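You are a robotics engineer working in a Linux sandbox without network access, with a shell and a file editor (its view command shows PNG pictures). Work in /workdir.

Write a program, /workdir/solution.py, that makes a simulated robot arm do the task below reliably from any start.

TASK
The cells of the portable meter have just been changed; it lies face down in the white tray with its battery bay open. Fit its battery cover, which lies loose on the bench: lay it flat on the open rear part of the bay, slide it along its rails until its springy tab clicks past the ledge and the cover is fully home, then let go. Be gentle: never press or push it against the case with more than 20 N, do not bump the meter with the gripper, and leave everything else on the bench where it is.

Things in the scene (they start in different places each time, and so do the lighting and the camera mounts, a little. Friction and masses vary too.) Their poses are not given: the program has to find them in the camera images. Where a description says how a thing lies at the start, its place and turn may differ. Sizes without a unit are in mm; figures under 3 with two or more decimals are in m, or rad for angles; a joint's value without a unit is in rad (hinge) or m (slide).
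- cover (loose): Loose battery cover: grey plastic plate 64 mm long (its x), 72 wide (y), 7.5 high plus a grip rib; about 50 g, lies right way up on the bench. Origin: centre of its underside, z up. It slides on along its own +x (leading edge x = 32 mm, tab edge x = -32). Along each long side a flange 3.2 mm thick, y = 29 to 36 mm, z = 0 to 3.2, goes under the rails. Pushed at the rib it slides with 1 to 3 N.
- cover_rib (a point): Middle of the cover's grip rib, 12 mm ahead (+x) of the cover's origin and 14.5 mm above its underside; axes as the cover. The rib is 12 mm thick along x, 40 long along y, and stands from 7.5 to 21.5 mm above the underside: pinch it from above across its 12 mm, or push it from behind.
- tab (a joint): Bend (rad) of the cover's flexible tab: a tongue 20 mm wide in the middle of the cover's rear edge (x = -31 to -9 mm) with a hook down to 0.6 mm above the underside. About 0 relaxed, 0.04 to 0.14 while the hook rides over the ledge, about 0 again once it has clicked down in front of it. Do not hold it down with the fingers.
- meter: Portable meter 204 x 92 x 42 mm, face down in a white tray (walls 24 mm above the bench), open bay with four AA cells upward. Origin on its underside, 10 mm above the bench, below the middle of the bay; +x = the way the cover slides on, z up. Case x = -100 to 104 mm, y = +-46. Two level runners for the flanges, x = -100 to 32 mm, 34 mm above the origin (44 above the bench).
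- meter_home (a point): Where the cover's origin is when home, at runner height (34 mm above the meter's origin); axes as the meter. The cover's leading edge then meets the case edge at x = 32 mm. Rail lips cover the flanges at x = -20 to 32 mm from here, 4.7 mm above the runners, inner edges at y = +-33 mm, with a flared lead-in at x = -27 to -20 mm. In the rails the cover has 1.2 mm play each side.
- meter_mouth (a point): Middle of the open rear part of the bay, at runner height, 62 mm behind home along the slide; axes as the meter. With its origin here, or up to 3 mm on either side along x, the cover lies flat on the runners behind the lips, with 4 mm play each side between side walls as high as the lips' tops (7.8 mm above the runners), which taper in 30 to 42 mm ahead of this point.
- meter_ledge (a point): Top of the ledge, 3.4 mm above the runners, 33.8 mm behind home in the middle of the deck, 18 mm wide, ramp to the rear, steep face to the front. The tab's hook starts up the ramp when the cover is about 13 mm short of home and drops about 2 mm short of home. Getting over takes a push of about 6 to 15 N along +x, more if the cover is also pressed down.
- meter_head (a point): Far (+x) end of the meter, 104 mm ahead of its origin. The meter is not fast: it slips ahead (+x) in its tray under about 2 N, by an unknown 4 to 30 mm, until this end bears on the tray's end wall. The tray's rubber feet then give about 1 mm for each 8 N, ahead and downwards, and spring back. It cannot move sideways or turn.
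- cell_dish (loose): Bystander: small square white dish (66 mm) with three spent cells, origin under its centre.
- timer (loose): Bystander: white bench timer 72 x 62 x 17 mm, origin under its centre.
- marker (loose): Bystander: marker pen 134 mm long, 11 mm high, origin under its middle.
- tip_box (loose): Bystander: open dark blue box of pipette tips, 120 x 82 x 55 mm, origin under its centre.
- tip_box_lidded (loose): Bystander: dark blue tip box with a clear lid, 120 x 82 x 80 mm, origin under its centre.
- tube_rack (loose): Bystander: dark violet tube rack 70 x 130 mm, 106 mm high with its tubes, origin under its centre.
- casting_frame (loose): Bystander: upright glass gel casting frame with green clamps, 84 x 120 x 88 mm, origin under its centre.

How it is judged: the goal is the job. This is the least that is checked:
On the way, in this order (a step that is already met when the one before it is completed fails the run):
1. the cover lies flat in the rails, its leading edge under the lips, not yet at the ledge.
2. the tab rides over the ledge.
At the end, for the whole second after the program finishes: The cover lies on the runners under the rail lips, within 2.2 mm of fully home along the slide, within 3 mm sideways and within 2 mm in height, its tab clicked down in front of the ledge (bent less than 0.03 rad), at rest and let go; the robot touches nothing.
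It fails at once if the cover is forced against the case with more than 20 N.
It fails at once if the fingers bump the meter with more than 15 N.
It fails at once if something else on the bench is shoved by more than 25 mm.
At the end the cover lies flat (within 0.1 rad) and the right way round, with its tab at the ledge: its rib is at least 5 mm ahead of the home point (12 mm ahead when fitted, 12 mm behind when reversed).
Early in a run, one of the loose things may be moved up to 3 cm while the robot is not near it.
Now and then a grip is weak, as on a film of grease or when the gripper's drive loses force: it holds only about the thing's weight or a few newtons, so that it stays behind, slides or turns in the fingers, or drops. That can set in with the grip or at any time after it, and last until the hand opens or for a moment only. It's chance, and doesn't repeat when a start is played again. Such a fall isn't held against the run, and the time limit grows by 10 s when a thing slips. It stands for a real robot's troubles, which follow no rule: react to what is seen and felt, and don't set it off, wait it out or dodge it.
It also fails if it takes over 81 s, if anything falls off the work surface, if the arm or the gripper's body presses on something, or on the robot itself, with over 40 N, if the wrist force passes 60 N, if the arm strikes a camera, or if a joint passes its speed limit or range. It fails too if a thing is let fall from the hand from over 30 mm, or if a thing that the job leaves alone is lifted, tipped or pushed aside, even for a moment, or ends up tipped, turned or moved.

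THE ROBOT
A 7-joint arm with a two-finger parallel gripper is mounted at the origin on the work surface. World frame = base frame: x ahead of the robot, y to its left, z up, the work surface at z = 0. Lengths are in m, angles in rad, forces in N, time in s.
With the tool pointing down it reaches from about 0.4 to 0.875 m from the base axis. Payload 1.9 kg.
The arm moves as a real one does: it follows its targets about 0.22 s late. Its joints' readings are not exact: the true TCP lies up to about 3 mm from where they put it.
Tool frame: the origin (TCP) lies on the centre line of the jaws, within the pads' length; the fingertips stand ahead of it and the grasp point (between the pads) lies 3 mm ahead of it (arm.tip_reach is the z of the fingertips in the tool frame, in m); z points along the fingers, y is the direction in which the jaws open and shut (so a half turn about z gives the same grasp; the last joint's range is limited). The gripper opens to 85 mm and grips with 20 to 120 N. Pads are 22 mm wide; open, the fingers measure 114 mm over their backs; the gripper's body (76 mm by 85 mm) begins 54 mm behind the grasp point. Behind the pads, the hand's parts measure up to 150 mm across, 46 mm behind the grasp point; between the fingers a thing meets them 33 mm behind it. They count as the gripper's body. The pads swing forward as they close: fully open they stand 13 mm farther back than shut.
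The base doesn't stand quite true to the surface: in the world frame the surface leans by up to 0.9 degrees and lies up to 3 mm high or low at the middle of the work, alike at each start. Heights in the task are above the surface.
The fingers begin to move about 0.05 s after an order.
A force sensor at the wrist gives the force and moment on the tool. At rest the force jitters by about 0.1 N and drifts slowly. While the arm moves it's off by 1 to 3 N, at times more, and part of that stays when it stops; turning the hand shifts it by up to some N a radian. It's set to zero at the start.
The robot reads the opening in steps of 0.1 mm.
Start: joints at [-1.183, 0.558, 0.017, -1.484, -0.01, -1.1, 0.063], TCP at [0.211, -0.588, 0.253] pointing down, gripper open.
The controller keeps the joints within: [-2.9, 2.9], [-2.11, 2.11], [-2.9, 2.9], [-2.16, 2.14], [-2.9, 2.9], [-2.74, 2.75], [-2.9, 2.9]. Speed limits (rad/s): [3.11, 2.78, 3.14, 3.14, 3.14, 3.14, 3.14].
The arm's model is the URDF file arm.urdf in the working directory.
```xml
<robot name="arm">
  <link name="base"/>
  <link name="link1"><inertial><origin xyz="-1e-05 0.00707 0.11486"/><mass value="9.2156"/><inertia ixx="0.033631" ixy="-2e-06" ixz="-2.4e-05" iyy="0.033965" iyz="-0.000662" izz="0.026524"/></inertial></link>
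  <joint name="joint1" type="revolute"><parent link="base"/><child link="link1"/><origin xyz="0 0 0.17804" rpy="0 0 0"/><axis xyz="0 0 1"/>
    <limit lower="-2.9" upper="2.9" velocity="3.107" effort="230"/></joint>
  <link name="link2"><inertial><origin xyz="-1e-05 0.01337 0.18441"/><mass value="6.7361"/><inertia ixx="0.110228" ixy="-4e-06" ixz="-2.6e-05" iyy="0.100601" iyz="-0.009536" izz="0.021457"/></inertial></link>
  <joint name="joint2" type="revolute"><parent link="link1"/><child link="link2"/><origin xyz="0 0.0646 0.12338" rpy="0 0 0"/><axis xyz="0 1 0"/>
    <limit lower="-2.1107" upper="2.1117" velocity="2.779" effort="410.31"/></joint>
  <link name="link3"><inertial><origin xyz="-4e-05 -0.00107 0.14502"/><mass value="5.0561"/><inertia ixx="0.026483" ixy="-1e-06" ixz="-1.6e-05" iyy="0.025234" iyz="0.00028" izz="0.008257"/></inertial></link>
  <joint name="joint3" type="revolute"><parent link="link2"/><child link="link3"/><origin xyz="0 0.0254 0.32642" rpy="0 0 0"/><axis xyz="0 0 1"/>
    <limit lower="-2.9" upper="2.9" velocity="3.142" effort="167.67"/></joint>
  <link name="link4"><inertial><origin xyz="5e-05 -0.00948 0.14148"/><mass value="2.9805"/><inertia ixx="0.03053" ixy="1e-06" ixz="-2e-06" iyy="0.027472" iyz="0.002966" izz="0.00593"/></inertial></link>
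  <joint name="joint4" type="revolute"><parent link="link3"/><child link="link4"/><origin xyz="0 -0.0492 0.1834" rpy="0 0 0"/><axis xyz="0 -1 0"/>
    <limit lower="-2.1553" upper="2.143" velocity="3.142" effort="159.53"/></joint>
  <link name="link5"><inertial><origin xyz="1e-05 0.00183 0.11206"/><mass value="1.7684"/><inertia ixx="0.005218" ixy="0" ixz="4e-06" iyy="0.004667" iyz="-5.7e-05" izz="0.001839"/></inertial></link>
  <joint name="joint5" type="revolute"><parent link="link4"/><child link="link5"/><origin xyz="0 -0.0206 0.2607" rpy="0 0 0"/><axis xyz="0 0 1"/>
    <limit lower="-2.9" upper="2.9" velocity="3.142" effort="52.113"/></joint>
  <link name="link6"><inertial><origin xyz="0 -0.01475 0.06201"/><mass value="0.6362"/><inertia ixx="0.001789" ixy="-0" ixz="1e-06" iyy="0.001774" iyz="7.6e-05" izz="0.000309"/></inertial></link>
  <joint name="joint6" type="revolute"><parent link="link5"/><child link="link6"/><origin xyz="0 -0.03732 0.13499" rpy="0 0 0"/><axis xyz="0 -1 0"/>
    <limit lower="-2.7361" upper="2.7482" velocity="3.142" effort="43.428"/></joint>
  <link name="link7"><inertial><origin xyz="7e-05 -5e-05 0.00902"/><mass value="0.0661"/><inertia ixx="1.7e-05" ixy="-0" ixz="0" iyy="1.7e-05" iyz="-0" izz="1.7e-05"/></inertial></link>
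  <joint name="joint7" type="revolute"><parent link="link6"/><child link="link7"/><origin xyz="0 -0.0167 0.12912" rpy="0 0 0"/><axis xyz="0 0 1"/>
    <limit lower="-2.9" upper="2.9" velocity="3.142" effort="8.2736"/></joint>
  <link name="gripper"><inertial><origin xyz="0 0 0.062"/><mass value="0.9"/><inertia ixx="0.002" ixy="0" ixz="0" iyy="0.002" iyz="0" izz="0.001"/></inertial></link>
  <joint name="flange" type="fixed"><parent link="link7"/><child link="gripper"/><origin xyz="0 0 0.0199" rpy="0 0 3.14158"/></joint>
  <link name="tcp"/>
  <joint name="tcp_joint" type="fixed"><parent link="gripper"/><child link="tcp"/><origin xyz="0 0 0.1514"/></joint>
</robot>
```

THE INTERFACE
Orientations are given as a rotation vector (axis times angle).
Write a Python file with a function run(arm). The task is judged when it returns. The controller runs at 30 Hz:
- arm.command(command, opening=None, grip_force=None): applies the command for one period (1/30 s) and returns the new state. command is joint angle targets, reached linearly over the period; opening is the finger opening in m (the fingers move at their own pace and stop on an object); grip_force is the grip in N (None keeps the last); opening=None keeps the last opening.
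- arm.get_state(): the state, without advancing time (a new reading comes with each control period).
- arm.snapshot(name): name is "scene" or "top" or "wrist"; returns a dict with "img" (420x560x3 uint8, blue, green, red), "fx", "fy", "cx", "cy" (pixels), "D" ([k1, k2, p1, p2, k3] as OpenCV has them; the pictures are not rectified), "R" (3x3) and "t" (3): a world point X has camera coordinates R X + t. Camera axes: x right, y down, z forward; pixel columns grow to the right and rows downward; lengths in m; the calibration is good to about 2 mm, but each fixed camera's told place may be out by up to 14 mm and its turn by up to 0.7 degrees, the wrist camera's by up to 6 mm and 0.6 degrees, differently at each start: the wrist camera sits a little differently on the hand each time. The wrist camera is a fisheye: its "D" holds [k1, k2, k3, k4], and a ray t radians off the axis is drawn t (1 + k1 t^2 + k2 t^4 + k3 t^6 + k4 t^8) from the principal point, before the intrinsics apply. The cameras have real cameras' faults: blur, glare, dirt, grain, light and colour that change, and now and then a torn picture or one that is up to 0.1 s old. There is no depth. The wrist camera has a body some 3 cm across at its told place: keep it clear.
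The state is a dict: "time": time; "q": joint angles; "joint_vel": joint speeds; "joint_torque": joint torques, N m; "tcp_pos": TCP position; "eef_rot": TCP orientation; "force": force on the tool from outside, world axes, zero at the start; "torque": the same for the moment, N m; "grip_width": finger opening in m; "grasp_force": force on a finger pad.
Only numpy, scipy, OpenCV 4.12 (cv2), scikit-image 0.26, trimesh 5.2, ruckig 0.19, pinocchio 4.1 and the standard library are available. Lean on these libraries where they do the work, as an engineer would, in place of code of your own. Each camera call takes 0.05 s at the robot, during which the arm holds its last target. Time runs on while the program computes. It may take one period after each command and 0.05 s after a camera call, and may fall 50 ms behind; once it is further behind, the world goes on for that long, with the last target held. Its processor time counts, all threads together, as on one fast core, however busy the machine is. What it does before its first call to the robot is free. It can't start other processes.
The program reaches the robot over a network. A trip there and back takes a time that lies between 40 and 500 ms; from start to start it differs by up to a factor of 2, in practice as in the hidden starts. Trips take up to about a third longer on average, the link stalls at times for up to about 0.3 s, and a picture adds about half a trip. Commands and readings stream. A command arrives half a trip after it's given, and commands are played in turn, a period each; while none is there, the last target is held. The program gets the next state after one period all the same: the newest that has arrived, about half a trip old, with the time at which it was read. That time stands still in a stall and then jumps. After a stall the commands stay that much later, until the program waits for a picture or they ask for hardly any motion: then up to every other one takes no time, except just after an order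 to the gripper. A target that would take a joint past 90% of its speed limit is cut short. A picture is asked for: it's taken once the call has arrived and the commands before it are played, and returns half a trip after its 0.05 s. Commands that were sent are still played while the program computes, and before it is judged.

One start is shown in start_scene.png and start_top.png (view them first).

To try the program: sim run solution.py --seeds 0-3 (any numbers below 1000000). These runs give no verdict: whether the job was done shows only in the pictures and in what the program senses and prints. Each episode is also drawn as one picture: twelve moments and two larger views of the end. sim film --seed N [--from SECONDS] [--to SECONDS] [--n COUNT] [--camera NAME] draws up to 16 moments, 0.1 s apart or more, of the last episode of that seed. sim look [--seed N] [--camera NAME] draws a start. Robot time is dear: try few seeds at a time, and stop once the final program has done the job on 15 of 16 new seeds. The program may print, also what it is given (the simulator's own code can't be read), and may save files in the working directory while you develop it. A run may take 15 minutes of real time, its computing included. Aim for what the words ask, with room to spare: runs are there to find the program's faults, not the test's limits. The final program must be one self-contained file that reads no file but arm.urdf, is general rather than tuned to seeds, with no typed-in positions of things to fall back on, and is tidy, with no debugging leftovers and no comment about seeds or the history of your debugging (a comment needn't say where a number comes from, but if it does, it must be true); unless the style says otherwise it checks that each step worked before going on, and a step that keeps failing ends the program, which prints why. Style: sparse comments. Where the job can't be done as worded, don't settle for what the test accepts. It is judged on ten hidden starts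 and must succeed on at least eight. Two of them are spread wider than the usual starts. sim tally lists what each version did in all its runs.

View /workdir/start_scene.png

View /workdir/start_top.png

```bash
cd /workdir; ls -la; sim --help; sim run --help; sim look --help; sim film --help; nproc; python -V
```

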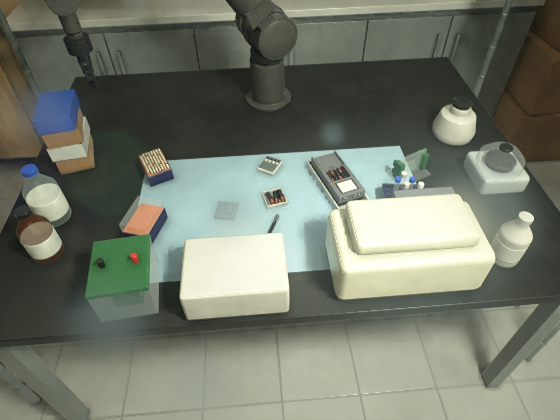

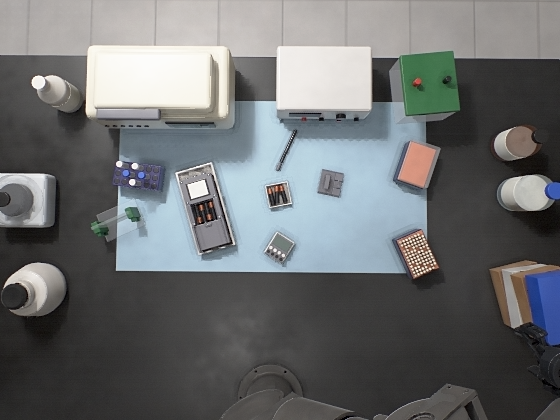

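```text
total 600
drwxr-xr-x  3 agent agent   4096 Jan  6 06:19 .
drwxr-xr-x 23 root  root    4096 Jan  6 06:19 ..
-rw-r--r--  1 agent agent   3485 Jan  1  1970 arm.urdf
drwxr-xr-x  2 agent agent   4096 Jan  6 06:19 pics
-rw-r--r--  1 agent agent 305191 Jan  1  1970 start_scene.png
-rw-r--r--  1 agent agent 287146 Jan  1  1970 start_top.png
usage: sim [-h] {run,look,film,tally} ...

positional arguments:
  {run,look,film,tally}

options:
  -h, --help            show this help message and exit
usage: sim run [-h] [--seeds SEEDS] [--film] program

positional arguments:
  program

options:
  -h, --help     show this help message and exit
  --seeds SEEDS
  --film
usage: sim look [-h] [--seed SEED] [--camera CAMERA]

options:
  -h, --help       show this help message and exit
  --seed SEED
  --camera CAMERA
usage: sim film [-h] [--seed SEED] [--from START] [--to STOP] [--n N]
                [--camera CAMERA]

options:
  -h, --help       show this help message and exit
  --seed SEED
  --from START
  --to STOP
  --n N
  --camera CAMERA
4
Python 3.13.15
```

```bash
cd /workdir; for s in 0 1 2 3 4 5 6 7; do sim look --seed $s --camera top; done; sim look --seed 0 --camera wrist; sim look --seed 0; ls -la pics; sim tally; python -c "import cv2;print(cv2.__version__)"; pip list 2>/dev/null
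```

```text
picture: /workdir/pics/look_1.png
picture: /workdir/pics/look_2.png
picture: /workdir/pics/look_3.png
picture: /workdir/pics/look_4.png
picture: /workdir/pics/look_5.png
picture: /workdir/pics/look_6.png
picture: /workdir/pics/look_7.png
picture: /workdir/pics/look_8.png
picture: /workdir/pics/look_9.png
picture: /workdir/pics/look_10.png
total 3312
drwxr-xr-x 2 agent agent   4096 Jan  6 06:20 .
drwxr-xr-x 3 agent agent   4096 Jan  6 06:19 ..
-rw-r--r-- 1 agent agent 248289 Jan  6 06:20 look_1.png
-rw-r--r-- 1 agent agent 502801 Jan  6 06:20 look_10.png
-rw-r--r-- 1 agent agent 256786 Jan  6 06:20 look_2.png
-rw-r--r-- 1 agent agent 498705 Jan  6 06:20 look_3.png
-rw-r--r-- 1 agent agent 319982 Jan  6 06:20 look_4.png
-rw-r--r-- 1 agent agent 249848 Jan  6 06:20 look_5.png
-rw-r--r-- 1 agent agent 219575 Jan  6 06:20 look_6.png
-rw-r--r-- 1 agent agent 524390 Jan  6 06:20 look_7.png
-rw-r--r-- 1 agent agent 220088 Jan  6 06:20 look_8.png
-rw-r--r-- 1 agent agent 325081 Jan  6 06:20 look_9.png
no runs yet
4.12.0
```

```bash
cd /workdir; python -c "
import cv2,numpy as np
I=[cv2.imread(f'pics/look_{i}.png') for i in range(1,11)]
print([i.shape for i in I])
cv2.imwrite('m.png',np.vstack([np.hstack(I[0:3]),np.hstack(I[3:6]),np.hstack(I[6:9])]))"
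```

View /workdir/m.png

```text
[(420, 560, 3), (420, 560, 3), (420, 560, 3), (420, 560, 3), (420, 560, 3), (420, 560, 3), (420, 560, 3), (420, 560, 3), (420, 560, 3), (420, 560, 3)]
```

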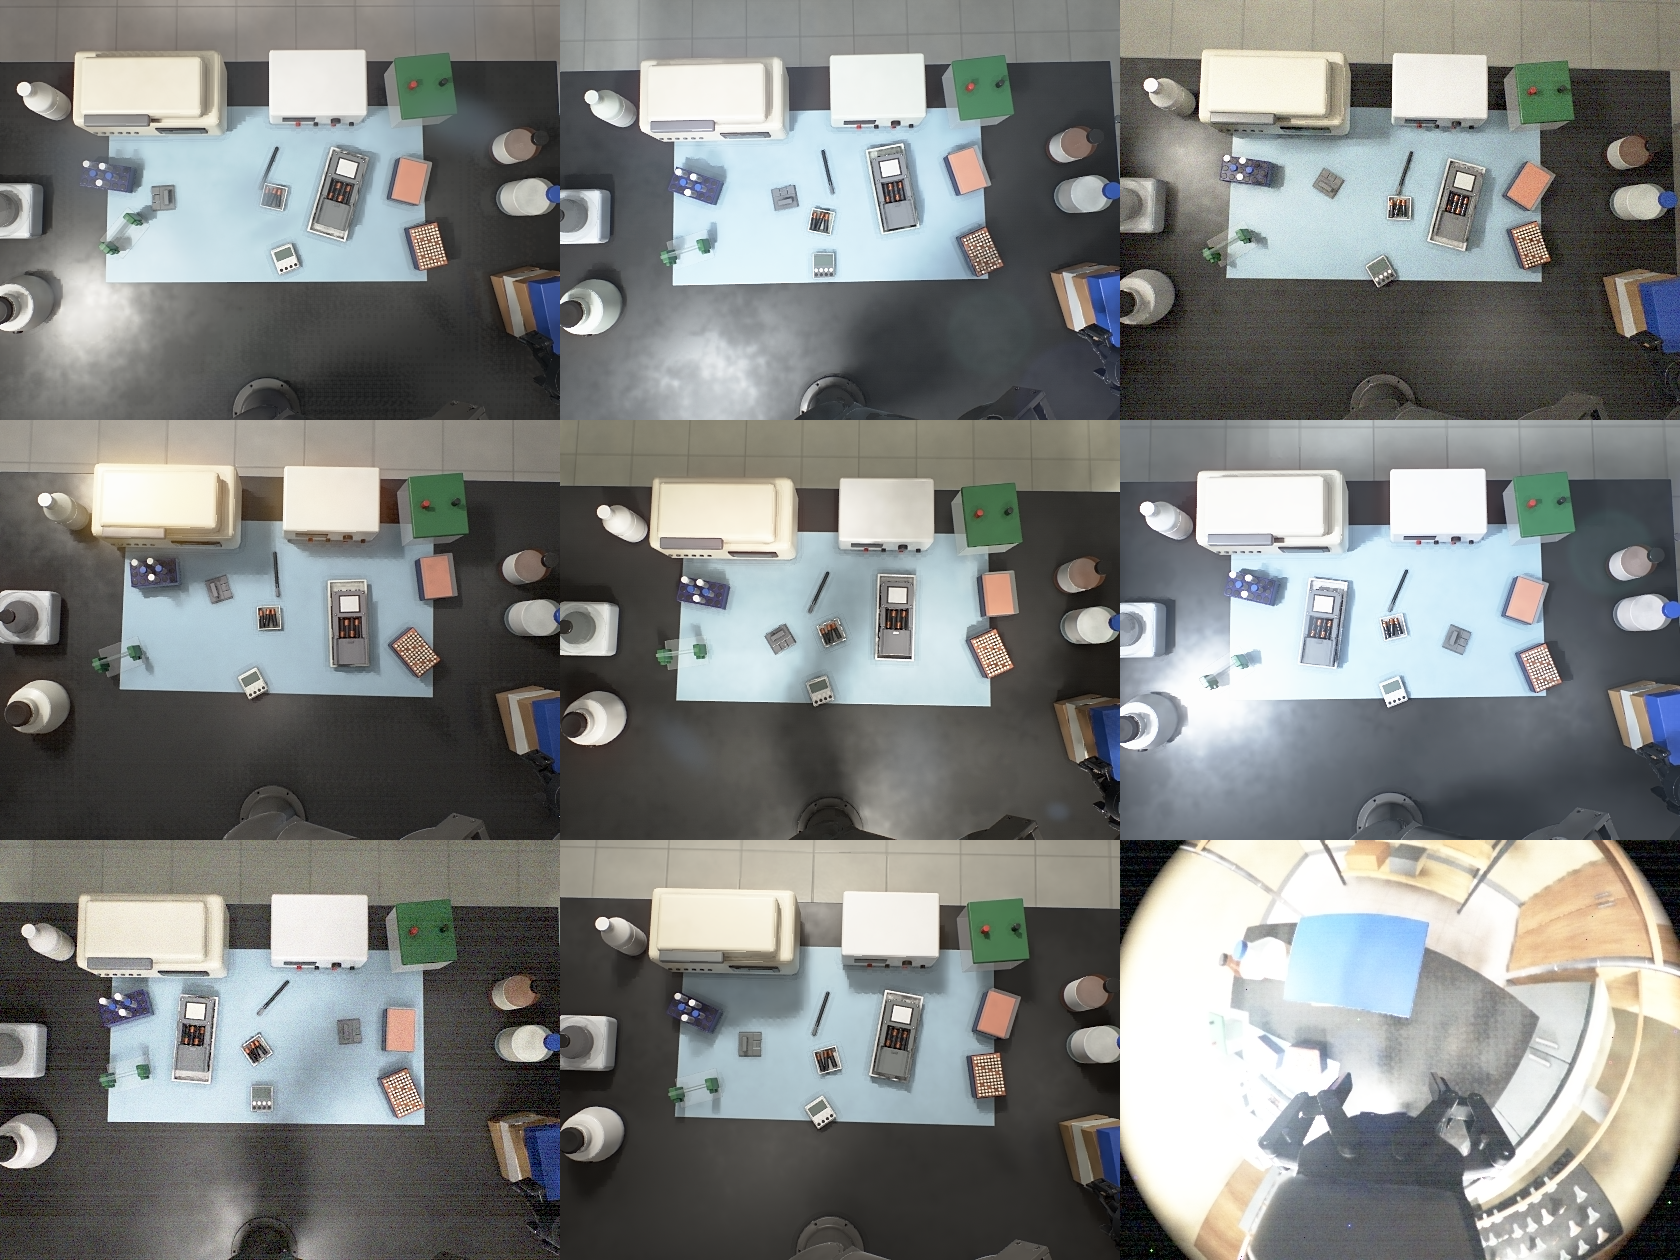

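```bash
cd /workdir; mkdir -p d; cat > p0.py <<'E'
import pickle, numpy as np
def run(arm):
    s=arm.get_state(); print(s, arm.tip_reach, [a for a in dir(arm) if a[0]!='_'])
    o={}
    for n in ('top','scene','wrist'):
        o[n]=arm.snapshot(n); print(n,{k:v for k,v in o[n].items() if k!='img'})
    o['s']=s
    pickle.dump(o,open('d/p0.pkl','wb'))
E
sim run p0.py --seeds 0
python -c "
import cv2,numpy as np
a=cv2.imread('start_top.png')[120:280,160:360]
b=cv2.imread('pics/look_8.png')[130:290,170:370]
cv2.imwrite('m.png',cv2.resize(np.hstack([a,b]),None,fx=4,fy=4,interpolation=cv2.INTER_CUBIC))"
```

View /workdir/m.png

```text
seed 0: ran (2.24 s)
  peaks (forces smoothed over 0.04 s; joint_speed as a share of its limit): {'wrist_N': 0.2, 'joint_speed': 0.0}
  printed:
    {'time': 0.0, 'q': array([-1.18281862,  0.55885863,  0.01742055, -1.48482319, -0.01020776,
           -1.09962664,  0.06262238]), 'joint_vel': array([-0.00126791, -0.00352252, -0.00100429, -0.00075048,  0.00031026,
            0.00191612,  0.00043682]), 'joint_torque': array([ 1.25446079e-01, -7.69361460e+01, -2.49006865e+00,  1.48339385e+01,
           -7.08677153e-01, -3.60664216e-02,  1.84192618e-02]), 'tcp_pos': array([ 0.21121846, -0.58791049,  0.25241604]), 'eef_rot': array([-2.56878425e+00,  1.80687878e+00,  2.05402021e-03]), 'force': array([0., 0., 0.]), 'torque': array([-0.0023322 , -0.00150856, -0.003508  ]), 'grasp_force': 0.0, 'grip_width': 0.085359} 0.022 ['IKError', 'command', 'get_state', 'snapshot', 'tip_reach']
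    top {'fx': 431.97875, 'fy': 431.97875, 'cx': 276.805, 'cy': 189.98749999999998, 'D': array([0., 0., 0., 0., 0.]), 'R': array([[-0.01307198, -0.99982905,  0.01307617],
           [-0.99687966,  0.01201308, -0.07801684],
           [ 0.07784642, -0.01405521, -0.99686628]]), 't': array([-0.02105739,  0.61332047,  1.18517766])}
    scene {'fx': 428.39124999999996, 'fy': 428.39124999999996, 'cx': 276.79625000000004, 'cy': 189.97875, 'D': array([0., 0., 0., 0., 0.]), 'R': array([[ 4.16560826e-02,  9.99131533e-01, -9.74749127e-04],
           [ 7.31297927e-01, -3.11542049e-02, -6.81346283e-01],
           [-6.80784924e-01,  2.76693850e-02, -7.31960581e-01]]), 't': array([-0.01506306, -0.38824108,  1.76979415])}
    wrist {'fx': 133.4375, 'fy': 133.17499999999998, 'cx': 280.375, 'cy': 207.44375, 'D': array([ 0.1013, -0.0175,  0.    ,  0.    ]), 'R': array([[-0.94162888, -0.33665012, -0.00132502],
           [-0.32404613,  0.90529381,  0.27465838],
           [-0.09126424,  0.25905563, -0.96154096]]), 't': array([-0.01171149,  0.56427042,  0.54974269])}
1 run
```

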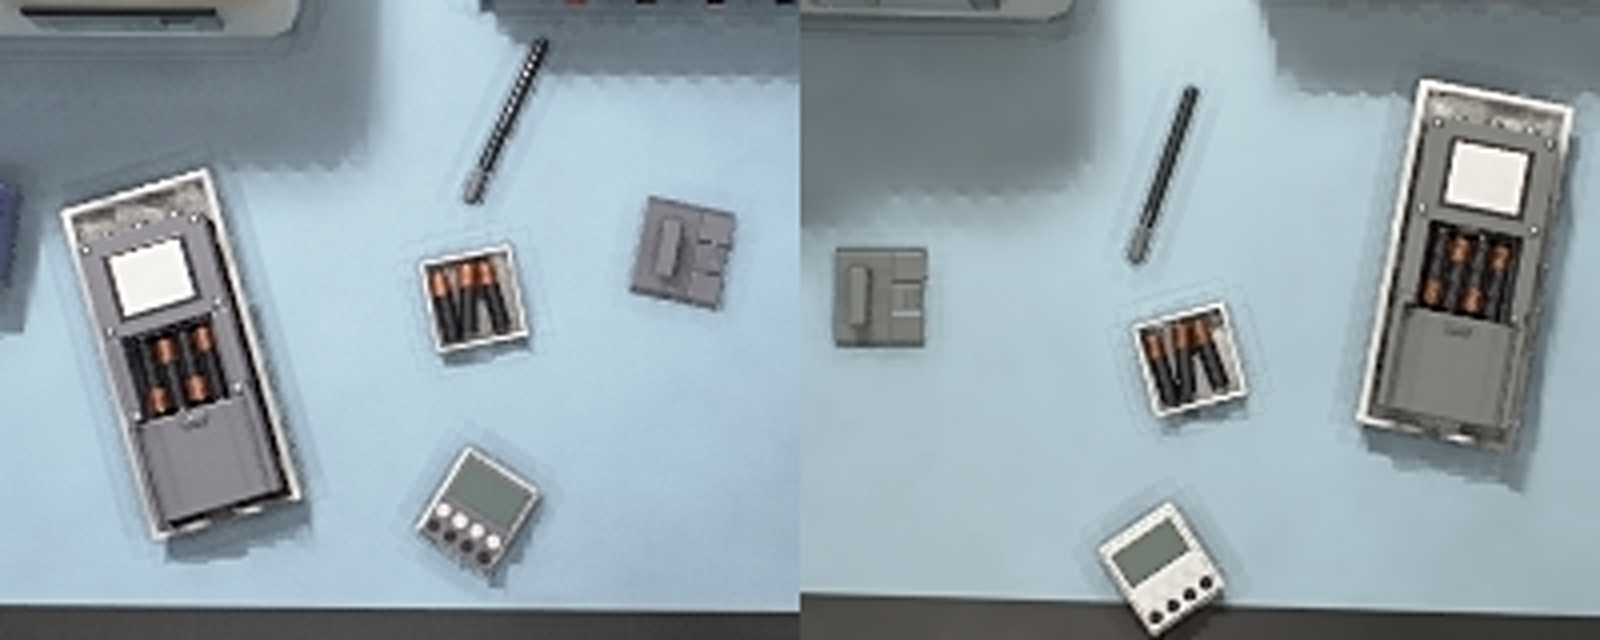

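```bash
cd /workdir; cat > base.py <<'E'
import numpy as np, cv2, pinocchio as pin
from scipy.spatial.transform import Rotation as Rot
DT=1/30
def pose(p=(0,0,0),R=np.eye(3)):
    T=np.eye(4);T[:3,:3]=R;T[:3,3]=p;return T
def rz(a): return Rot.from_rotvec([0,0,a]).as_matrix()
def down(p,yaw): return pose(p,rz(yaw)@np.diag([1.,-1,-1]))
class Rob:
    def __init__(s,arm):
        s.m=pin.buildModelFromUrdf('arm.urdf');s.d=s.m.createData();s.f=s.m.getFrameId('tcp')
        s.arm=arm;s.s=arm.get_state();s.q=np.array(s.s['q']);s.log=[]
    def fk(s,q):
        pin.framesForwardKinematics(s.m,s.d,q);return s.d.oMf[s.f].homogeneous.copy()
    def ik(s,T,q):
        q=q.copy();idx=[0,1,3,4,5,6]
        for _ in range(30):
            C=s.fk(q);e=np.r_[T[:3,3]-C[:3,3],pin.log3(T[:3,:3]@C[:3,:3].T)]
            if np.abs(e).max()<1e-6:break
            J=pin.computeFrameJacobian(s.m,s.d,q,s.f,pin.LOCAL_WORLD_ALIGNED)[:,idx]
            dq=np.linalg.solve(J.T@J+1e-6*np.eye(6),J.T@e);q[idx]+=dq*min(1,.3/np.abs(dq).max())
        return q
    def send(s,q,**k):
        s.q=q;s.s=s.arm.command(q,**k);s.log.append((q,s.s))
    def wait(s,t,**k):
        for _ in range(int(t*30)):s.send(s.q,**k)
    def go(s,p,yaw,v=.3):
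        T=s.fk(s.q);p0=T[:3,3];y0=np.arctan2(T[1,0],T[0,0]);a0=np.arctan2(p0[1],p0[0]);y0=a0+(y0-a0+np.pi)%(2*np.pi)-np.pi
        p=np.array(p,float);n=int(30*max(.5,np.linalg.norm(p-p0)/v,abs(yaw-y0)/1.1))
        for i in range(1,n+1):
            u=i/n;u=u**3*(10-15*u+6*u*u);s.send(s.ik(down(p0+u*(p-p0),y0+u*(yaw-y0)),s.q))
E
python - <<'E'
import pickle,numpy as np
from base import *
np.set_printoptions(precision=4,suppress=True)
o=pickle.load(open('d/p0.pkl','rb'));s=o['s'];w=o['wrist']
T=pose(s['tcp_pos'],Rot.from_rotvec(s['eef_rot']).as_matrix())
print(np.linalg.inv(T)@np.linalg.inv(pose(w['t'],w['R'])))
c=o['top'];C=-c['R'].T@c['t'];print(C)
for u,v,z in[(163,197,.007),(338,193,.05),(150,95,.15),(318,90,.1),(108,175,.1),(120,232,.08),(410,182,.08),(150,135,0)]:
    d=c['R'].T@[(u-c['cx'])/c['fx'],(v-c['cy'])/c['fy'],1];print(u,v,C+d*(z-C[2])/d[2])
class A:
    def get_state(self):return s
r=Rob(A());print(r.fk(r.q)-T)
E
```

```text
[[-0.0014 -0.962  -0.2731  0.0686]
 [ 1.     -0.001  -0.0016  0.0133]
 [ 0.0013 -0.2731  0.962  -0.1213]
 [ 0.      0.      0.      1.    ]]
[ 0.5189 -0.0118  1.2296]
163 197 [0.5983 0.2928 0.007 ]
338 193 [ 0.6007 -0.1961  0.05  ]
150 95 [0.8491 0.2921 0.15  ]
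318 90 [ 0.874  -0.1414  0.1   ]
108 175 [0.6517 0.4135 0.1   ]
120 232 [0.5025 0.387  0.08  ]
410 182 [ 0.6258 -0.3858  0.08  ]
150 135 [0.7777 0.3331 0.    ]
[[-0. -0. -0.  0.]
 [-0.  0.  0.  0.]
 [-0.  0.  0.  0.]
 [ 0.  0.  0.  0.]]
```

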